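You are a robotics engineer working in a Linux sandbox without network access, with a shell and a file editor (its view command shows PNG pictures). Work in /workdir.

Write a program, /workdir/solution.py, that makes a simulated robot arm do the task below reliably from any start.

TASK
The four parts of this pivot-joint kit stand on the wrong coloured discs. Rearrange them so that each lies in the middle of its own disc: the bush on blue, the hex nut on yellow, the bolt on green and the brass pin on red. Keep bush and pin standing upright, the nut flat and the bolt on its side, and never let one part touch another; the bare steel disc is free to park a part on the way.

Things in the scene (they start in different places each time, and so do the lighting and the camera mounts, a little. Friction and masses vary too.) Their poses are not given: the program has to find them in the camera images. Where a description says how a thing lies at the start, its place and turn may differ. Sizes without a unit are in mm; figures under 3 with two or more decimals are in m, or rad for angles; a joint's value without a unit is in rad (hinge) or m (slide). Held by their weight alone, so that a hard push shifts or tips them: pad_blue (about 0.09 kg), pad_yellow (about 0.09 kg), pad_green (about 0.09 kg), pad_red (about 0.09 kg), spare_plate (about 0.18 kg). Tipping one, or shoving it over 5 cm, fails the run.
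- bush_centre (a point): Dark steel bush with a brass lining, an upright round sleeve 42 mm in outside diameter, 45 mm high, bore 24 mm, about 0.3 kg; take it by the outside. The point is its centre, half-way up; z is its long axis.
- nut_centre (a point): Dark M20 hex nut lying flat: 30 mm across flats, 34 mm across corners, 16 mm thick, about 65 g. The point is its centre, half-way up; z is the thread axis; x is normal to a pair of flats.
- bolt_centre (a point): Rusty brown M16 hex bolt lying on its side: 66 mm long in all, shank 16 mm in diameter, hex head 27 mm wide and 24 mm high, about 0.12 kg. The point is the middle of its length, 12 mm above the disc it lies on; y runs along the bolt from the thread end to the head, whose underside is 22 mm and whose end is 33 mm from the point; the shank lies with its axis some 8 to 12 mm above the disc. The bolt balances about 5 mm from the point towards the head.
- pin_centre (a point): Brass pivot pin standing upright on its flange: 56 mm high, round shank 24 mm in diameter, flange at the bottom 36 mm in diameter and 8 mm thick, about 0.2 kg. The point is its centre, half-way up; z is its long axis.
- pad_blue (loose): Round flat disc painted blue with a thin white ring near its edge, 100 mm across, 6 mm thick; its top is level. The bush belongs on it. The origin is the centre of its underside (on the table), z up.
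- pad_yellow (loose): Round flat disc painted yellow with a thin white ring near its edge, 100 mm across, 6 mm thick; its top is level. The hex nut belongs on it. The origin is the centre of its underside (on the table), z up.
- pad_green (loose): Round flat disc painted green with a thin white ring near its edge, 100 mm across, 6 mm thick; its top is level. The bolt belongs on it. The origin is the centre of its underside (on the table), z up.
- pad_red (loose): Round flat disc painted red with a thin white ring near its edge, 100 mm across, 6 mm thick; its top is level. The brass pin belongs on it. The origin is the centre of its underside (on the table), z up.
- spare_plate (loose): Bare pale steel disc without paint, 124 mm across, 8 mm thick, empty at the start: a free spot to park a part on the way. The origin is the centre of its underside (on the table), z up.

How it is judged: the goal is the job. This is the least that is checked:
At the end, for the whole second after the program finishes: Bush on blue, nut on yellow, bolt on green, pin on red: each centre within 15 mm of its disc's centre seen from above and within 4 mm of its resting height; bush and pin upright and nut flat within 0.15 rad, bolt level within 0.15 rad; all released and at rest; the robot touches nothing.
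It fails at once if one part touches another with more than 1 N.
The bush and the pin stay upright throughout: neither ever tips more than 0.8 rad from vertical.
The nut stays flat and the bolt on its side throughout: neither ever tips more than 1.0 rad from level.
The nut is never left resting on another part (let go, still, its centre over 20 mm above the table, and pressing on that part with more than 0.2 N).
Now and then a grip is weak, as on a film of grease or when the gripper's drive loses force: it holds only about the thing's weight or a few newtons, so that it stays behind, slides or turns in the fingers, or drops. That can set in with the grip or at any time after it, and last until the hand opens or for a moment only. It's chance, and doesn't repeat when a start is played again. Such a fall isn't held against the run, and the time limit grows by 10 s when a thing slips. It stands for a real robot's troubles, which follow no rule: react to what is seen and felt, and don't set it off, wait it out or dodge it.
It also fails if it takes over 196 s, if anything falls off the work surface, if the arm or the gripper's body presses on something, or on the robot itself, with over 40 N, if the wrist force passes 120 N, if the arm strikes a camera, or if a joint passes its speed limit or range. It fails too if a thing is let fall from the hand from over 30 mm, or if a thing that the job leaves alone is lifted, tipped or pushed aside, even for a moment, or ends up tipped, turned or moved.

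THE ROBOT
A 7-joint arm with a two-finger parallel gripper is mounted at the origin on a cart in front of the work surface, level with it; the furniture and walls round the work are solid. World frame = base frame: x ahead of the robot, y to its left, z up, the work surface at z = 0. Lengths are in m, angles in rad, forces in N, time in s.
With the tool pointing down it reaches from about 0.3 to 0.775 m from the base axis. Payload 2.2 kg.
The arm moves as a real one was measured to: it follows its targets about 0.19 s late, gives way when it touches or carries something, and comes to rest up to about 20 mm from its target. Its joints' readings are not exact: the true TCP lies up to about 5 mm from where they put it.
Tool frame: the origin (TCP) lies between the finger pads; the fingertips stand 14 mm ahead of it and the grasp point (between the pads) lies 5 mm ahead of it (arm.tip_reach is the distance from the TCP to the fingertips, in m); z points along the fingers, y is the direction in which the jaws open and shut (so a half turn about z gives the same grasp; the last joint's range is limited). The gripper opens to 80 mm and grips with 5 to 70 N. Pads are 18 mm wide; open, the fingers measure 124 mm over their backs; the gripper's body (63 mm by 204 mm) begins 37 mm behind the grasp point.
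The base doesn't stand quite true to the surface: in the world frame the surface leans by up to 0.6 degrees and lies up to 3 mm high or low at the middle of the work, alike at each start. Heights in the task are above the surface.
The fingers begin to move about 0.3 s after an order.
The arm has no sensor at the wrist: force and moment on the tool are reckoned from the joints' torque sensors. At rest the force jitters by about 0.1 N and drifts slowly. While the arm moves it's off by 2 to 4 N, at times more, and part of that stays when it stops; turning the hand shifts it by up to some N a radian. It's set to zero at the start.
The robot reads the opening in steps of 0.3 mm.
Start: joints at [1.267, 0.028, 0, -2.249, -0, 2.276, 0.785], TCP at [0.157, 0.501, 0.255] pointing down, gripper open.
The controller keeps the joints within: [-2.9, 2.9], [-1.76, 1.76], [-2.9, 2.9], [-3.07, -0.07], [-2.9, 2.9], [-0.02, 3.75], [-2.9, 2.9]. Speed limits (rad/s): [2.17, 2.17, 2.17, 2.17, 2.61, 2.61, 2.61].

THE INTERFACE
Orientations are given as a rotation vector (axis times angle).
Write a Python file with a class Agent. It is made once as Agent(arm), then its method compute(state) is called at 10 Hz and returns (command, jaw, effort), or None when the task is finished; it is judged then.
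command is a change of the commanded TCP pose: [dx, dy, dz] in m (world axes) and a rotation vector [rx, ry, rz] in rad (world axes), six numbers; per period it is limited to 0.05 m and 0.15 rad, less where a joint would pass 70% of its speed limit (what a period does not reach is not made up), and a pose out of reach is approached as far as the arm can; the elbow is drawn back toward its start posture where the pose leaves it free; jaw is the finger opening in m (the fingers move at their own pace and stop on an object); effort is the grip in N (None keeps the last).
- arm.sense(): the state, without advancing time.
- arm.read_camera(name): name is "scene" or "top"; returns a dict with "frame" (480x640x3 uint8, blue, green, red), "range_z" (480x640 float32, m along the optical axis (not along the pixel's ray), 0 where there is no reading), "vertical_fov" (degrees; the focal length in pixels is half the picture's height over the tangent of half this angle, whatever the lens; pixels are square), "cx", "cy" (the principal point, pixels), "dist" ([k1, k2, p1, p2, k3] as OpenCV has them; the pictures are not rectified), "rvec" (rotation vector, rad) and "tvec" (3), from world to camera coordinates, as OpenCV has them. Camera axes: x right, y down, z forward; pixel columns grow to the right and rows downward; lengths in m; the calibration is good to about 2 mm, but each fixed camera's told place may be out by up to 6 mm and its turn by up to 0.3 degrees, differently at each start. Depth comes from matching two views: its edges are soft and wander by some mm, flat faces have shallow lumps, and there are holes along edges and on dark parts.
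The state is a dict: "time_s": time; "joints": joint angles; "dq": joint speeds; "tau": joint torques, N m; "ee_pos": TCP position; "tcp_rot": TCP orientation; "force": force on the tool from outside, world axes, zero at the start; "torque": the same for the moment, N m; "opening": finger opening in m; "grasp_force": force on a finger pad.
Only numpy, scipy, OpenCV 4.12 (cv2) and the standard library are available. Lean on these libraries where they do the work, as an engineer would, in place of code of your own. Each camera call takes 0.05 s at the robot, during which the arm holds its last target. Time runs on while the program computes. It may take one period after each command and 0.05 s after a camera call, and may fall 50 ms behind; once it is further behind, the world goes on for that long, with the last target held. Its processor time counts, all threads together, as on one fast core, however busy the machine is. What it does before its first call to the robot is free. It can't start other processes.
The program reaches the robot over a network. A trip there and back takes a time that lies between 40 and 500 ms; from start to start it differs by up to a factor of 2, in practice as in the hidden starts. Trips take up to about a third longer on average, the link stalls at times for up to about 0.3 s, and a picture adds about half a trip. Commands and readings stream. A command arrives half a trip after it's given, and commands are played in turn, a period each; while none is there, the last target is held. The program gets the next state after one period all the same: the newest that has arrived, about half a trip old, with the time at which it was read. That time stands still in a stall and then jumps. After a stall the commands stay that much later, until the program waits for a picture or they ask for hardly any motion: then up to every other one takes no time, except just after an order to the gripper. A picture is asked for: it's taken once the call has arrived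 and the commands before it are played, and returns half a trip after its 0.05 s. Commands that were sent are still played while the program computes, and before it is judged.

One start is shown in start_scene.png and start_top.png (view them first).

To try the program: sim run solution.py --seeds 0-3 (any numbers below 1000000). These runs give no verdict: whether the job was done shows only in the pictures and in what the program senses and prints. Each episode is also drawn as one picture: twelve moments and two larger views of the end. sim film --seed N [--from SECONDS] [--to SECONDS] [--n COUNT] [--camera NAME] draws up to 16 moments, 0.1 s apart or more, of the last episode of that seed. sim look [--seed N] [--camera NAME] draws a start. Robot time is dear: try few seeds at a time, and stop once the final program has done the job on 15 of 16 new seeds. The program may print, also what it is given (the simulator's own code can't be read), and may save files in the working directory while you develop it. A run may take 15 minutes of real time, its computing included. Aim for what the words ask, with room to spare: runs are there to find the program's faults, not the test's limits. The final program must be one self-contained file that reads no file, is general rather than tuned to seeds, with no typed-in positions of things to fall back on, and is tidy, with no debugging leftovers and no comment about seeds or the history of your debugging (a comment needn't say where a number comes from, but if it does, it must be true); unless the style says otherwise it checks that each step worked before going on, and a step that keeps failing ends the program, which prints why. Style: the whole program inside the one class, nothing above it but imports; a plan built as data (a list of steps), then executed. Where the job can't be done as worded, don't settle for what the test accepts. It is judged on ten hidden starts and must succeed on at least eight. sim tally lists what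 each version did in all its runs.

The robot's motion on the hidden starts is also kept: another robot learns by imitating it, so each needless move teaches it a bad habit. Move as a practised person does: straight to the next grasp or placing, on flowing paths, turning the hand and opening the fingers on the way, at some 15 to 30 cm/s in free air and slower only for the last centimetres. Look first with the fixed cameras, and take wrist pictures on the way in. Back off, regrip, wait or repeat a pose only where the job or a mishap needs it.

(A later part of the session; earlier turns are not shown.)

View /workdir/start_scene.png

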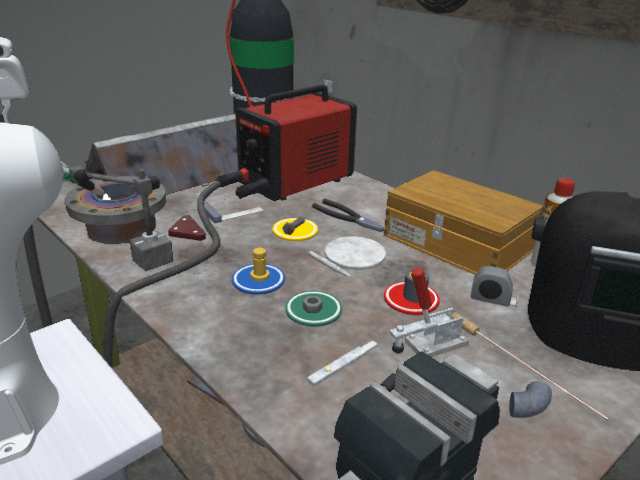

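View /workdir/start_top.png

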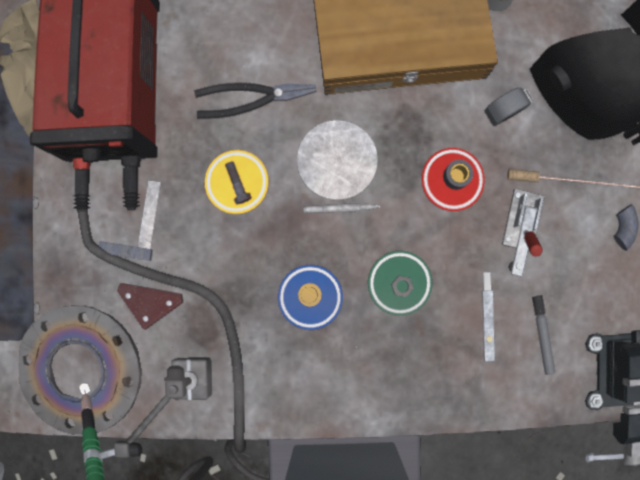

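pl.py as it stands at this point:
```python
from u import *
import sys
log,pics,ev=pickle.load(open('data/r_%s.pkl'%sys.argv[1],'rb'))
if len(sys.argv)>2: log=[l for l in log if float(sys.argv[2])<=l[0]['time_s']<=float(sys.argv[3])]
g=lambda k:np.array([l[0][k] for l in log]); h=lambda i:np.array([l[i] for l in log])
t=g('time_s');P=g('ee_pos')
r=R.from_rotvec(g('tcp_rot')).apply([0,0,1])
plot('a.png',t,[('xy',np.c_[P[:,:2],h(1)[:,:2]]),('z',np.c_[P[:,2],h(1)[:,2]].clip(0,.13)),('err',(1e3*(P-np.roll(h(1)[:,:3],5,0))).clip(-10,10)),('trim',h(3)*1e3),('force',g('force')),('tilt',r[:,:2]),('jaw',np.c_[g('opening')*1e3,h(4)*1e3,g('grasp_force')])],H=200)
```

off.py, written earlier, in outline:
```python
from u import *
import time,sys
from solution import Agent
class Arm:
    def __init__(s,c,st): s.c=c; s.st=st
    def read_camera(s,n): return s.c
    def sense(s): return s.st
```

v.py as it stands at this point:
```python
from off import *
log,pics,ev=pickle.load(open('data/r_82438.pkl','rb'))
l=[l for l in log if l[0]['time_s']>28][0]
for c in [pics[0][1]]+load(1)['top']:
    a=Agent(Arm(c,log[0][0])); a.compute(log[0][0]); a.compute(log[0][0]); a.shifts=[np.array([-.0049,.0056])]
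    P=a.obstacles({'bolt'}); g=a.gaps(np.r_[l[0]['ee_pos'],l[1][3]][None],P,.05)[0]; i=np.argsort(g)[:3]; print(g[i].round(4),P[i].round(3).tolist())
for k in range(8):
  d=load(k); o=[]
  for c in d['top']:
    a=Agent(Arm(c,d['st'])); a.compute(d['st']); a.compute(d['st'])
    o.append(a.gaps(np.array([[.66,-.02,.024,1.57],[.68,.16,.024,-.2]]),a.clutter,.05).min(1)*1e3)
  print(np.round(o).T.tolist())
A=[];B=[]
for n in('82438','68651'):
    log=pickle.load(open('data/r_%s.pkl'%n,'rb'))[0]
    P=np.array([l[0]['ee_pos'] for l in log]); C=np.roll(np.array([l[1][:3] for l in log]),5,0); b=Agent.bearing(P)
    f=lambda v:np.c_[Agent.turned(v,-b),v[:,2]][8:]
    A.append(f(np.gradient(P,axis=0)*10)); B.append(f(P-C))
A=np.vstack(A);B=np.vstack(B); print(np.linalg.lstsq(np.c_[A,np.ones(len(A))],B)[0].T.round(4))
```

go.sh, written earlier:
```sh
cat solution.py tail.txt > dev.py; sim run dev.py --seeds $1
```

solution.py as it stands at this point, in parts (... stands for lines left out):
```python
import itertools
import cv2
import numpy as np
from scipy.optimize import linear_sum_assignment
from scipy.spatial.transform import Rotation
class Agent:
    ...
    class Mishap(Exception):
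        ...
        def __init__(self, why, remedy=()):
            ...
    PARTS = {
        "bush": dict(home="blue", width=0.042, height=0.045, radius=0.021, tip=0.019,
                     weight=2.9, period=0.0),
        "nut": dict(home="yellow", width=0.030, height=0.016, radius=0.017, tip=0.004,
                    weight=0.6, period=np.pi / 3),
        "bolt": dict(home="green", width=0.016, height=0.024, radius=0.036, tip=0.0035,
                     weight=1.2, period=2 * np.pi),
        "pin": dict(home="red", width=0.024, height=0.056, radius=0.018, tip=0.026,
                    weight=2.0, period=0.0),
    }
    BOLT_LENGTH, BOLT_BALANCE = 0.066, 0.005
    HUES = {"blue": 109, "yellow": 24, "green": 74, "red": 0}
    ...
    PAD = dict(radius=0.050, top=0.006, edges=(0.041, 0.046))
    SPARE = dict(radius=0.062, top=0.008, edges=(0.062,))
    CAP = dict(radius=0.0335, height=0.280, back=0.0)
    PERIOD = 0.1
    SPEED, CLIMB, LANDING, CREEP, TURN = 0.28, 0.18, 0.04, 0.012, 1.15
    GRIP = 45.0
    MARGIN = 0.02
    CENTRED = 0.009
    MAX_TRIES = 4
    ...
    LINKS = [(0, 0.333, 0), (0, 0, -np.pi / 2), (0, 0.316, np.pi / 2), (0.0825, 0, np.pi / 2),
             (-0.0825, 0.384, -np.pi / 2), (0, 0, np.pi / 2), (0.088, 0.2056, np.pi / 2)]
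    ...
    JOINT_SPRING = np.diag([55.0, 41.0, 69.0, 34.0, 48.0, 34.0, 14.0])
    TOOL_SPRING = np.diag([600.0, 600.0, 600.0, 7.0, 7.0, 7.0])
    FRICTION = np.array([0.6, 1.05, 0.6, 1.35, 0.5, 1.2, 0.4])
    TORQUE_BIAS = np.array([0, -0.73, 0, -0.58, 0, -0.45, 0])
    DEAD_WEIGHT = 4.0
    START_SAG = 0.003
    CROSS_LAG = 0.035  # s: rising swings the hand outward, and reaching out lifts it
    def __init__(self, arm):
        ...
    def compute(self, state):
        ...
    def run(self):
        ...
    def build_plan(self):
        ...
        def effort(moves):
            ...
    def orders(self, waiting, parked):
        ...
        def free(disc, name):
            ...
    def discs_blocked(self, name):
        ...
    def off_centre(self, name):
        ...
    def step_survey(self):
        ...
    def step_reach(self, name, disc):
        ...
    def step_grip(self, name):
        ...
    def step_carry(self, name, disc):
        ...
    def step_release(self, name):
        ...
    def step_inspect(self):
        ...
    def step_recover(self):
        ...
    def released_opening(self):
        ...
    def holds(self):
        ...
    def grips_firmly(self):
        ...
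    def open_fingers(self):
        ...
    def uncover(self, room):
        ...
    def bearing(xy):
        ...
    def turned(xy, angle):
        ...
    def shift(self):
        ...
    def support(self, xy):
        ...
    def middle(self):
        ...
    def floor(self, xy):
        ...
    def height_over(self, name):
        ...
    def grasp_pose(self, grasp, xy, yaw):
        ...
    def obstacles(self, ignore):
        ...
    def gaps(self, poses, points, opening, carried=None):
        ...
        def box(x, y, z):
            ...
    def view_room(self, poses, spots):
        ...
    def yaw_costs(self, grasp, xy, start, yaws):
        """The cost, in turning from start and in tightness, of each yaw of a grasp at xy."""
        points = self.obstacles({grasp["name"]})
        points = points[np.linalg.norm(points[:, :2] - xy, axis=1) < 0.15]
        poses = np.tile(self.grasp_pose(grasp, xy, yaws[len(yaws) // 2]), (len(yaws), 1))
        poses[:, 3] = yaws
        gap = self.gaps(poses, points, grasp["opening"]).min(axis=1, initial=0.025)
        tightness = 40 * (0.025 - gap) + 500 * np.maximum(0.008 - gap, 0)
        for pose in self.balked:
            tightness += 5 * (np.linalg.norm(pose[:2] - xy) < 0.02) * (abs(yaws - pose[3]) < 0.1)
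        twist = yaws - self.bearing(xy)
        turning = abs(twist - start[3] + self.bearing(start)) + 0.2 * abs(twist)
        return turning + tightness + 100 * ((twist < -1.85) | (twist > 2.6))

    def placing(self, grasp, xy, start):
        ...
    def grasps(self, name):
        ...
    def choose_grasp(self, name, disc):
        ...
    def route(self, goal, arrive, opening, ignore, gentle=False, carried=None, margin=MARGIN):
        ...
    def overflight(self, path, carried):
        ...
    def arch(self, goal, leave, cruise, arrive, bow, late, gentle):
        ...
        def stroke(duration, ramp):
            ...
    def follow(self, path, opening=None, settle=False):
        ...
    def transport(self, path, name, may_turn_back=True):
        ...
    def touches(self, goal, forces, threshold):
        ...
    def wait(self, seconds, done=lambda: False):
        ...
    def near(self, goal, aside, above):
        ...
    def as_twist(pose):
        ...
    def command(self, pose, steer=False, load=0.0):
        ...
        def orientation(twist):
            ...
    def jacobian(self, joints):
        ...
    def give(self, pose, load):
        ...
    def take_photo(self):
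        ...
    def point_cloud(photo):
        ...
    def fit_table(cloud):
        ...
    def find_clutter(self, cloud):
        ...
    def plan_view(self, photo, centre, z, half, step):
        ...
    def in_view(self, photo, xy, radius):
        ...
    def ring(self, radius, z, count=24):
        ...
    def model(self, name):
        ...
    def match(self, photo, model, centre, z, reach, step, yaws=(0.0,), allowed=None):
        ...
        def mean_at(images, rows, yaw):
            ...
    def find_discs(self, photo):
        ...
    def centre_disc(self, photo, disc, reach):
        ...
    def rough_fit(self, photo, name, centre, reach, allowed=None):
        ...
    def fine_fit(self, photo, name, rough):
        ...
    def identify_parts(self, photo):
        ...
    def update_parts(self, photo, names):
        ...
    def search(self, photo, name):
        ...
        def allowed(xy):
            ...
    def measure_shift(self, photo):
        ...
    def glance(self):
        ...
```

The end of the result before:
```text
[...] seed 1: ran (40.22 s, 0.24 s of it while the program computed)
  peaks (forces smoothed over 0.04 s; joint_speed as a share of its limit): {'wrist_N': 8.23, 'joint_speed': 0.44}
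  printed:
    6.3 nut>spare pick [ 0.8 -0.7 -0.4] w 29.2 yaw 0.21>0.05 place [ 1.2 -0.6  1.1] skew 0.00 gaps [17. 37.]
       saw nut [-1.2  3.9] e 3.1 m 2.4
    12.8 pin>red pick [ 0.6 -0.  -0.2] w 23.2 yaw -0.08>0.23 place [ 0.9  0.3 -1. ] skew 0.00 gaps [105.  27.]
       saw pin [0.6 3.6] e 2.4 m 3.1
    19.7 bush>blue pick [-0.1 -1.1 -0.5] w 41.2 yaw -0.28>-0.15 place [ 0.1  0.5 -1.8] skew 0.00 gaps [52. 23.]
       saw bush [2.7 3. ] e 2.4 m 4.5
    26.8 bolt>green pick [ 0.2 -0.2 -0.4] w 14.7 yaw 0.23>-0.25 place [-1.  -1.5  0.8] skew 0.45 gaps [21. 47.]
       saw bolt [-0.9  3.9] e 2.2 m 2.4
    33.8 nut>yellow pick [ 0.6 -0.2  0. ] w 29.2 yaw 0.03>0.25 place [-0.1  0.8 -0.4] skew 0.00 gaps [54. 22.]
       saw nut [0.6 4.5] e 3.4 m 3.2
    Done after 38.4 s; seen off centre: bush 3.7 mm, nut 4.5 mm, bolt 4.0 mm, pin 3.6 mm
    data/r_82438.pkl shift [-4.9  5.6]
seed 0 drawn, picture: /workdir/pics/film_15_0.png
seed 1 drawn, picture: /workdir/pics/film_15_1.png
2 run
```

```bash
cd /workdir; sed -i 's/500 \* np.maximum(0.008 - gap, 0)/400 * np.maximum(0.012 - gap, 0)/' solution.py; python3 pl.py 31409; sh go.sh 3-6
```

View /workdir/a.png

```text
seed 3: ran (47.91 s, 0.42 s of it while the program computed)
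  peaks (forces smoothed over 0.04 s; joint_speed as a share of its limit): {'wrist_N': 9.91, 'joint_speed': 0.5}
  printed:
    6.5 bolt>spare pick [-0.2  0.4 -0.7] w 14.7 yaw 1.61>1.59 place [-1.1  0.3 -2. ] skew 0.00 gaps [50. 40.]
       saw bolt [ 0.6 -0.9] e 3.9 m 3.4
    13.2 bush>blue pick [-0.1  0.2 -0.6] w 41.2 yaw 1.20>1.68 place [-1.   2.2  0.1] skew 0.00 gaps [19. 48.]
       saw bush [-1.5  1.5] e 2.5 m 4.3
    20.7 bolt>green pick [ 0.6  0.4 -0.1] w 14.7 yaw 1.58>1.49 place [-1.9 -1.5  0.1] skew 0.00 gaps [21. 31.]
       saw bolt [ 0.  -0.3] e 2.2 m 3.4
    27.6 nut>spare pick [ 0.3  0.7 -0.6] w 29.2 yaw 0.49>0.72 place [-0.7  2.9 -1.7] skew 0.00 gaps [15. 37.]
       saw nut [-0.9  1.5] e 3.2 m 3.0
    34.2 pin>red pick [ 0.6 -0.  -0.3] w 23.2 yaw 0.00>0.24 place [0.6 2.3 1.3] skew 0.00 gaps [28. 36.]
       saw pin [0.9 4.5] e 2.8 m 3.0
    41.2 nut>yellow pick [ 0.7  0.4 -0.2] w 29.2 yaw 0.73>0.12 place [ 1.1 -0.8 -0.7] skew 0.00 gaps [36. 20.]
       saw nut [ 2.1 -0.6] e 3.2 m 3.4
    Done after 46.1 s; seen off centre: bush 1.6 mm, nut 2.2 mm, bolt 0.9 mm, pin 4.6 mm
    data/r_22199.pkl shift [-1.4 -3.5]
seed 4: ran (49.7 s, 0.23 s of it while the program computed)
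  peaks (forces smoothed over 0.04 s; joint_speed as a share of its limit): {'wrist_N': 7.55, 'joint_speed': 0.5}
  printed:
    6.5 bolt>spare pick [ 0.8 -0.4 -0.5] w 15.0 yaw 0.73>0.05 place [ 0.4 -0.1  1.5] skew 0.00 gaps [23. 27.]
       saw bolt [-1.5  3.9] e 3.3 m 3.0
    13.9 bush>blue pick [ 0.4 -0.  -0.5] w 41.2 yaw 0.80>0.75 place [ 0.1  0.5 -1.6] skew -0.00 gaps [24. 29.]
       saw bush [0.  1.5] e 2.3 m 4.8
    21.4 bolt>green pick [ 0.4 -0.2 -0.4] w 14.7 yaw 0.06>0.83 place [ 0.4  1.1 -1.4] skew 0.00 gaps [27. 23.]
       saw bolt [0.9 3.6] e 1.8 m 3.4
    29.0 pin>spare pick [ 0.5 -0.4 -0.1] w 23.2 yaw 0.40>0.08 place [-1.1 -1.   0.6] skew -0.00 gaps [54. 31.]
       saw pin [-1.2  3.6] e 2.3 m 3.3
    35.6 nut>yellow pick [0.1 0.2 0.7] w 29.2 yaw 0.03>0.21 place [-0.1  2.4  1.4] skew 0.00 gaps [30. 28.]
       saw nut [0.  4.8] e 2.9 m 3.0
    42.9 pin>red pick [ 0.2 -0.1 -0.2] w 23.2 yaw -0.08>0.08 place [ 0.2  3.  -1.6] skew 0.00 gaps [45. 36.]
       saw pin [2.4 6.6] e 2.1 m 3.6
    Done after 47.8 s; seen off centre: bush 1.7 mm, nut 5.4 mm, bolt 3.7 mm, pin 7.0 mm
    data/r_78943.pkl shift [-4.9  3.5]
seed 5: ran (53.61 s, 0.3 s of it while the program computed)
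  peaks (forces smoothed over 0.04 s; joint_speed as a share of its limit): {'wrist_N': 9.77, 'joint_speed': 0.44}
  printed:
    6.4 bolt>spare pick [ 0.6 -0.7 -1. ] w 14.7 yaw -0.22>1.02 place [ 0.5  1.  -1. ] skew 0.00 gaps [37. 27.]
       saw bolt [0.9 1.5] e 3.3 m 3.5
    13.8 nut>yellow pick [ 0.7 -0.2 -0.1] w 29.5 yaw 0.76>0.90 place [ 0.6  3.4 -0.3] skew 0.00 gaps [94. 28.]
       saw nut [0.6 2.4] e 3.4 m 2.9
    20.4 bolt>green pick [ 0.2  0.7 -0.1] w 14.7 yaw 1.00>0.59 place [ 1.4 -0.3 -0.2] skew 0.00 gaps [24. 44.]
    27.6 bush>spare pick [ 0.3  1.6 -0.1] w 41.2 yaw 0.80>1.04 place [-0.5  3.1 -0. ] skew -0.00 gaps [30. 33.]
       saw bolt [1.5 0.3] e 1.9 m 4.0
       saw bush [-1.5  3. ] e 2.8 m 4.0
    34.7 pin>red pick [ 0.4 -0.4 -0.9] w 23.2 yaw 0.00>0.35 place [ 0.1  2.6 -1.5] skew 0.00 gaps [34. 41.]
       saw pin [0.9 4.5] e 2.6 m 3.3
    42.2 bush>blue pick [ 0.5 -0.7 -0.4] w 41.2 yaw 0.60>0.60 place [-30.7 387.4   3.9] skew 0.00 gaps [17. 11.]
    45.0 s, carry bush blue: the grip went weak, so the part was set back
    45.9 bush>blue pick [ 1.7 -0.5  1.4] w 41.2 yaw 0.60>0.02 place [ 1.  -1.5  2.2] skew 0.00 gaps [17. 24.]
       saw bush [-0.6  0.6] e 2.2 m 4.2
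    Done after 51.8 s; seen off centre: bush 0.8 mm, nut 2.5 mm, bolt 1.5 mm, pin 4.6 mm
    data/r_68884.pkl shift [-2.1  0.7]
seed 6: ran (54.59 s, 0.36 s of it while the program computed)
  peaks (forces smoothed over 0.04 s; joint_speed as a share of its limit): {'wrist_N': 8.78, 'joint_speed': 0.46}
  printed:
    6.4 pin>spare pick [ 0.7  0.1 -0.8] w 23.2 yaw 0.20>0.20 place [-23.6 196.8 -18.8] skew 0.00 gaps [24. 55.]
    10.3 s, carry pin spare: the grip went weak, so the part was set back
    11.2 pin>spare pick [  1.8   0.5 -16.6] w 23.2 yaw 0.20>-0.19 place [  1.9  -0.9 -16.4] skew 0.00 gaps [24. 79.]
       saw pin [4.5 0. ] e 1.9 m 2.4
    19.3 nut>yellow pick [ 0.6 -0.3  0. ] w 29.5 yaw -0.09>-0.19 place [ 1.3 -2.  -0.5] skew 0.00 gaps [13. 18.]
       saw nut [ 3.  -1.5] e 3.1 m 2.4
    26.2 pin>red pick [ 0.4 -0.4 -0.3] w 23.2 yaw -0.48>-0.11 place [-0.7  1.9 -0.4] skew 0.00 gaps [68. 21.]
    33.4 bush>spare pick [0.7 0.1 0.2] w 41.2 yaw -0.28>-0.45 place [-0.  -0.5 -0.2] skew 0.00 gaps [26. 64.]
       saw pin [-2.4  5.4] e 2.3 m 4.0
    40.1 bolt>green pick [ 0.2 -0.3  0.2] w 14.7 yaw 0.15>0.34 place [0.3 2.5 1. ] skew -0.00 gaps [14. 24.]
       saw bolt [-2.1  3. ] e 1.7 m 3.2
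    47.3 bush>blue pick [ 0.5 -1.6  0. ] w 41.2 yaw 0.23>0.09 place [-0.6 -2.2  0.3] skew -0.00 gaps [78. 25.]
       saw bush [2.1 0. ] e 1.9 m 6.5
    Done after 52.6 s; seen off centre: bush 2.1 mm, nut 3.4 mm, bolt 3.7 mm, pin 5.9 mm
    data/r_63389.pkl shift [-3.5 -0.7]
seed 3 drawn, picture: /workdir/pics/film_19_3.png
seed 4 drawn, picture: /workdir/pics/film_19_4.png
seed 5 drawn, picture: /workdir/pics/film_19_5.png
seed 6 drawn, picture: /workdir/pics/film_19_6.png
4 run
```

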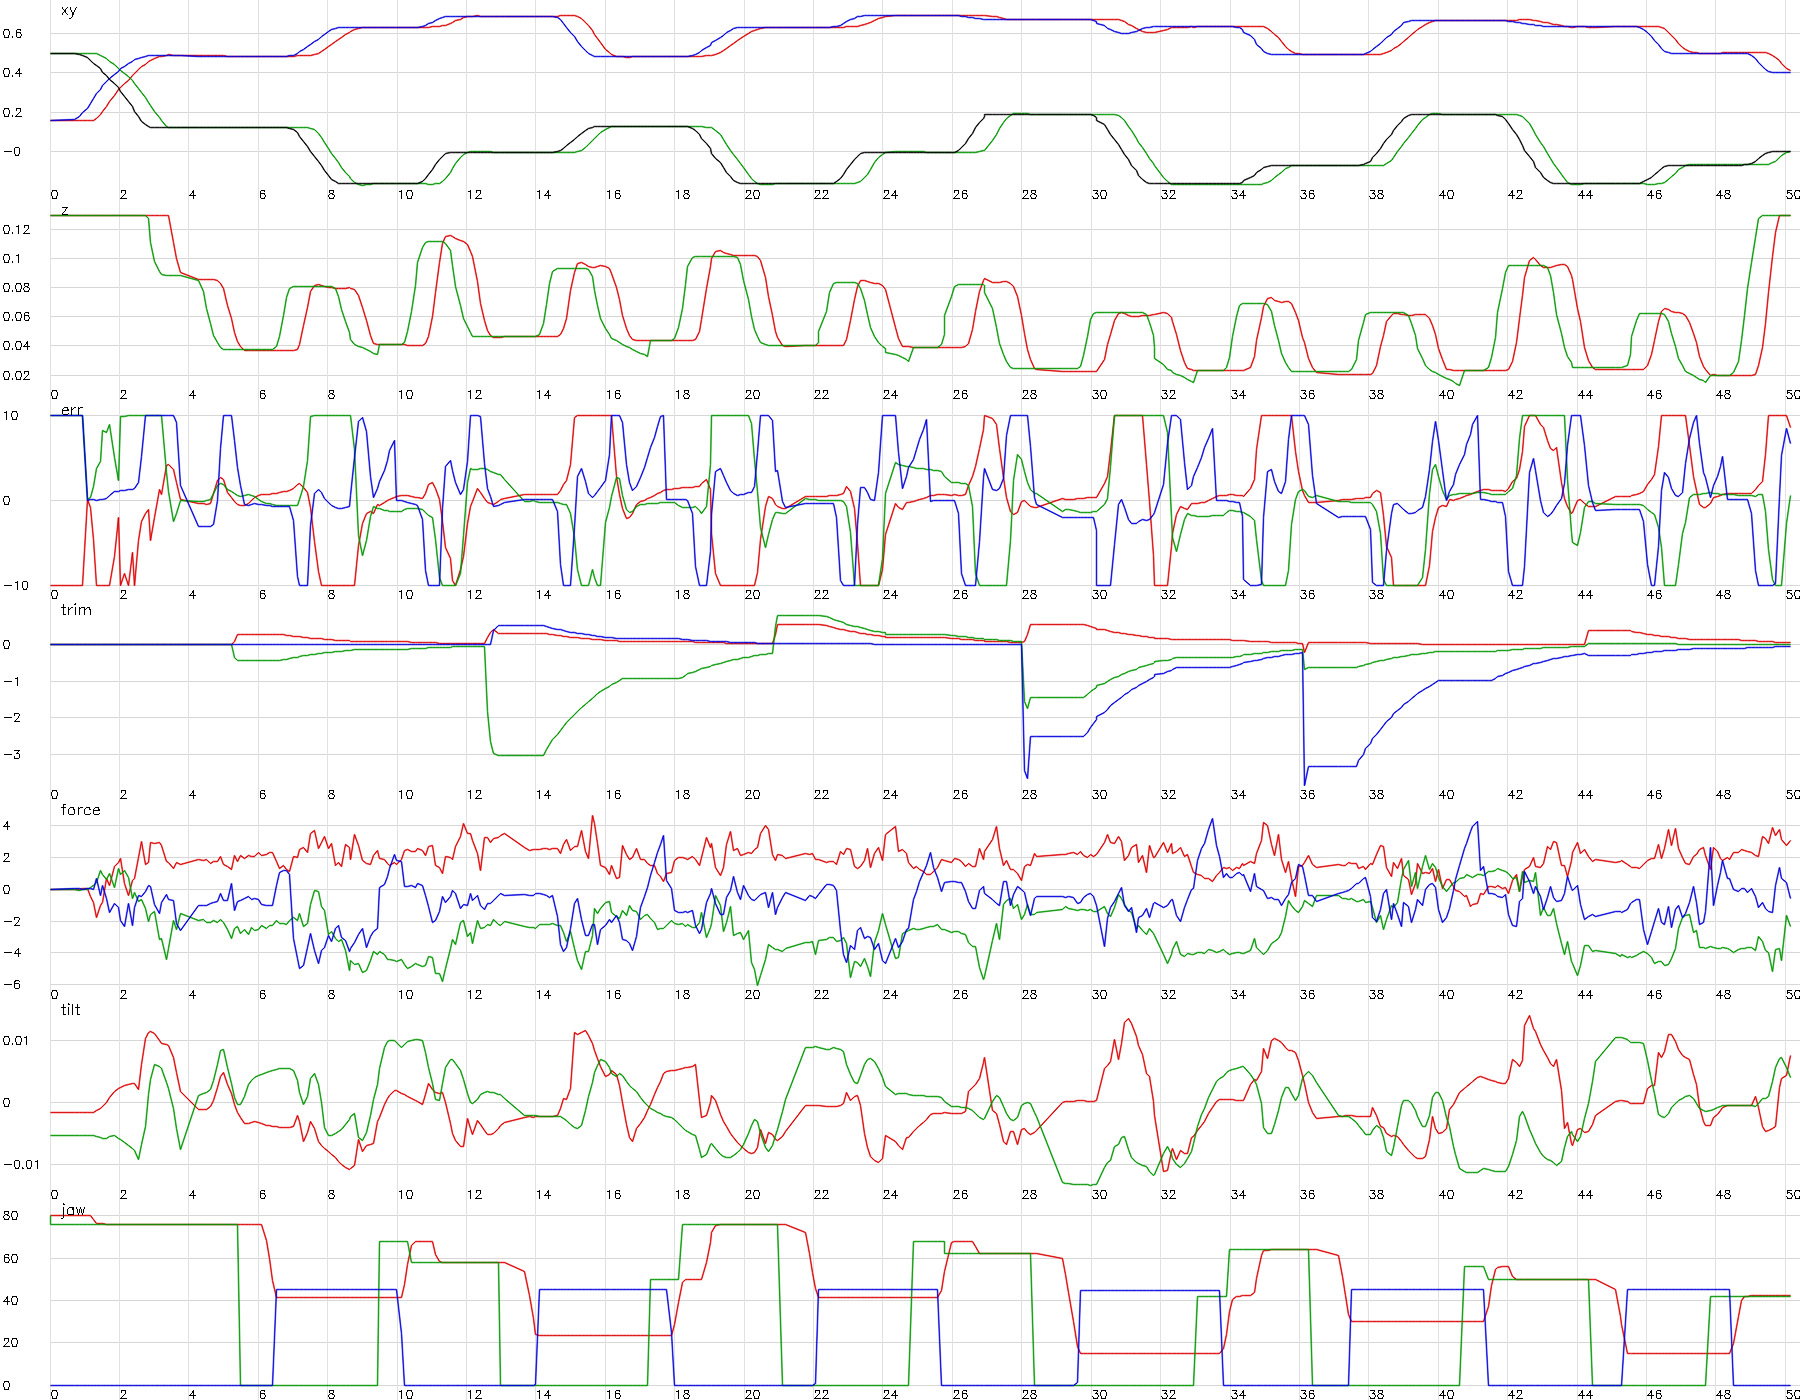

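```bash
cd /workdir; cat > v.py <<'E'
from off import *
A=[];B=[]
for n in('31409','82438','22199','78943','68884','63389'):
    log,pics,ev=pickle.load(open('data/r_%s.pkl'%n,'rb'))
    P=np.array([l[0]['ee_pos'] for l in log]); C=np.array([l[1][:3] for l in log]); b=Agent.bearing(P)
    V=np.array([fk(l[0]['joints'],.0986)[2][:3]@l[0]['dq'] for l in log])
    last={};M=[];r=[]
    for e in ev:
        if e[0]=='move': last[e[1]]=e
        elif e[1] in last:
            _,nm,m1,y1,m2,y2,d,_=last.pop(e[1]); T=np.outer([np.cos(y2),np.sin(y2)],[np.cos(y1),np.sin(y1)])
            M.append(np.eye(2)-T); r.append(e[2]-d-m2[:2]+T@m1[:2])
    a=Agent(Arm(pics[1][1],pics[1][0])); a.table=np.zeros(3); a.measure_shift(pics[1][1])
    M=np.vstack(M);r=np.hstack(r); x=np.linalg.solve(M.T@M+.2*np.eye(2),M.T@r); print(n,(a.shift()*1e3).round(1),(x*1e3).round(1),((M@x-r).std()*1e3).round(1))
E
python3 v.py; python3 pl.py 63389 4 26
```

View /workdir/a.png

```text
31409 [2.8 1.4] [-0.1  1.5] 0.9
82438 [-4.9  5.6] [0.9 3.9] 1.0
22199 [-1.4 -3.5] [1.1 0.5] 1.1
78943 [-4.9  3.5] [1.7 3.6] 0.7
68884 [-2.1  0.7] [1.1 1.7] 0.6
63389 [-3.5 -0.7] [0.1 1. ] 2.1
```

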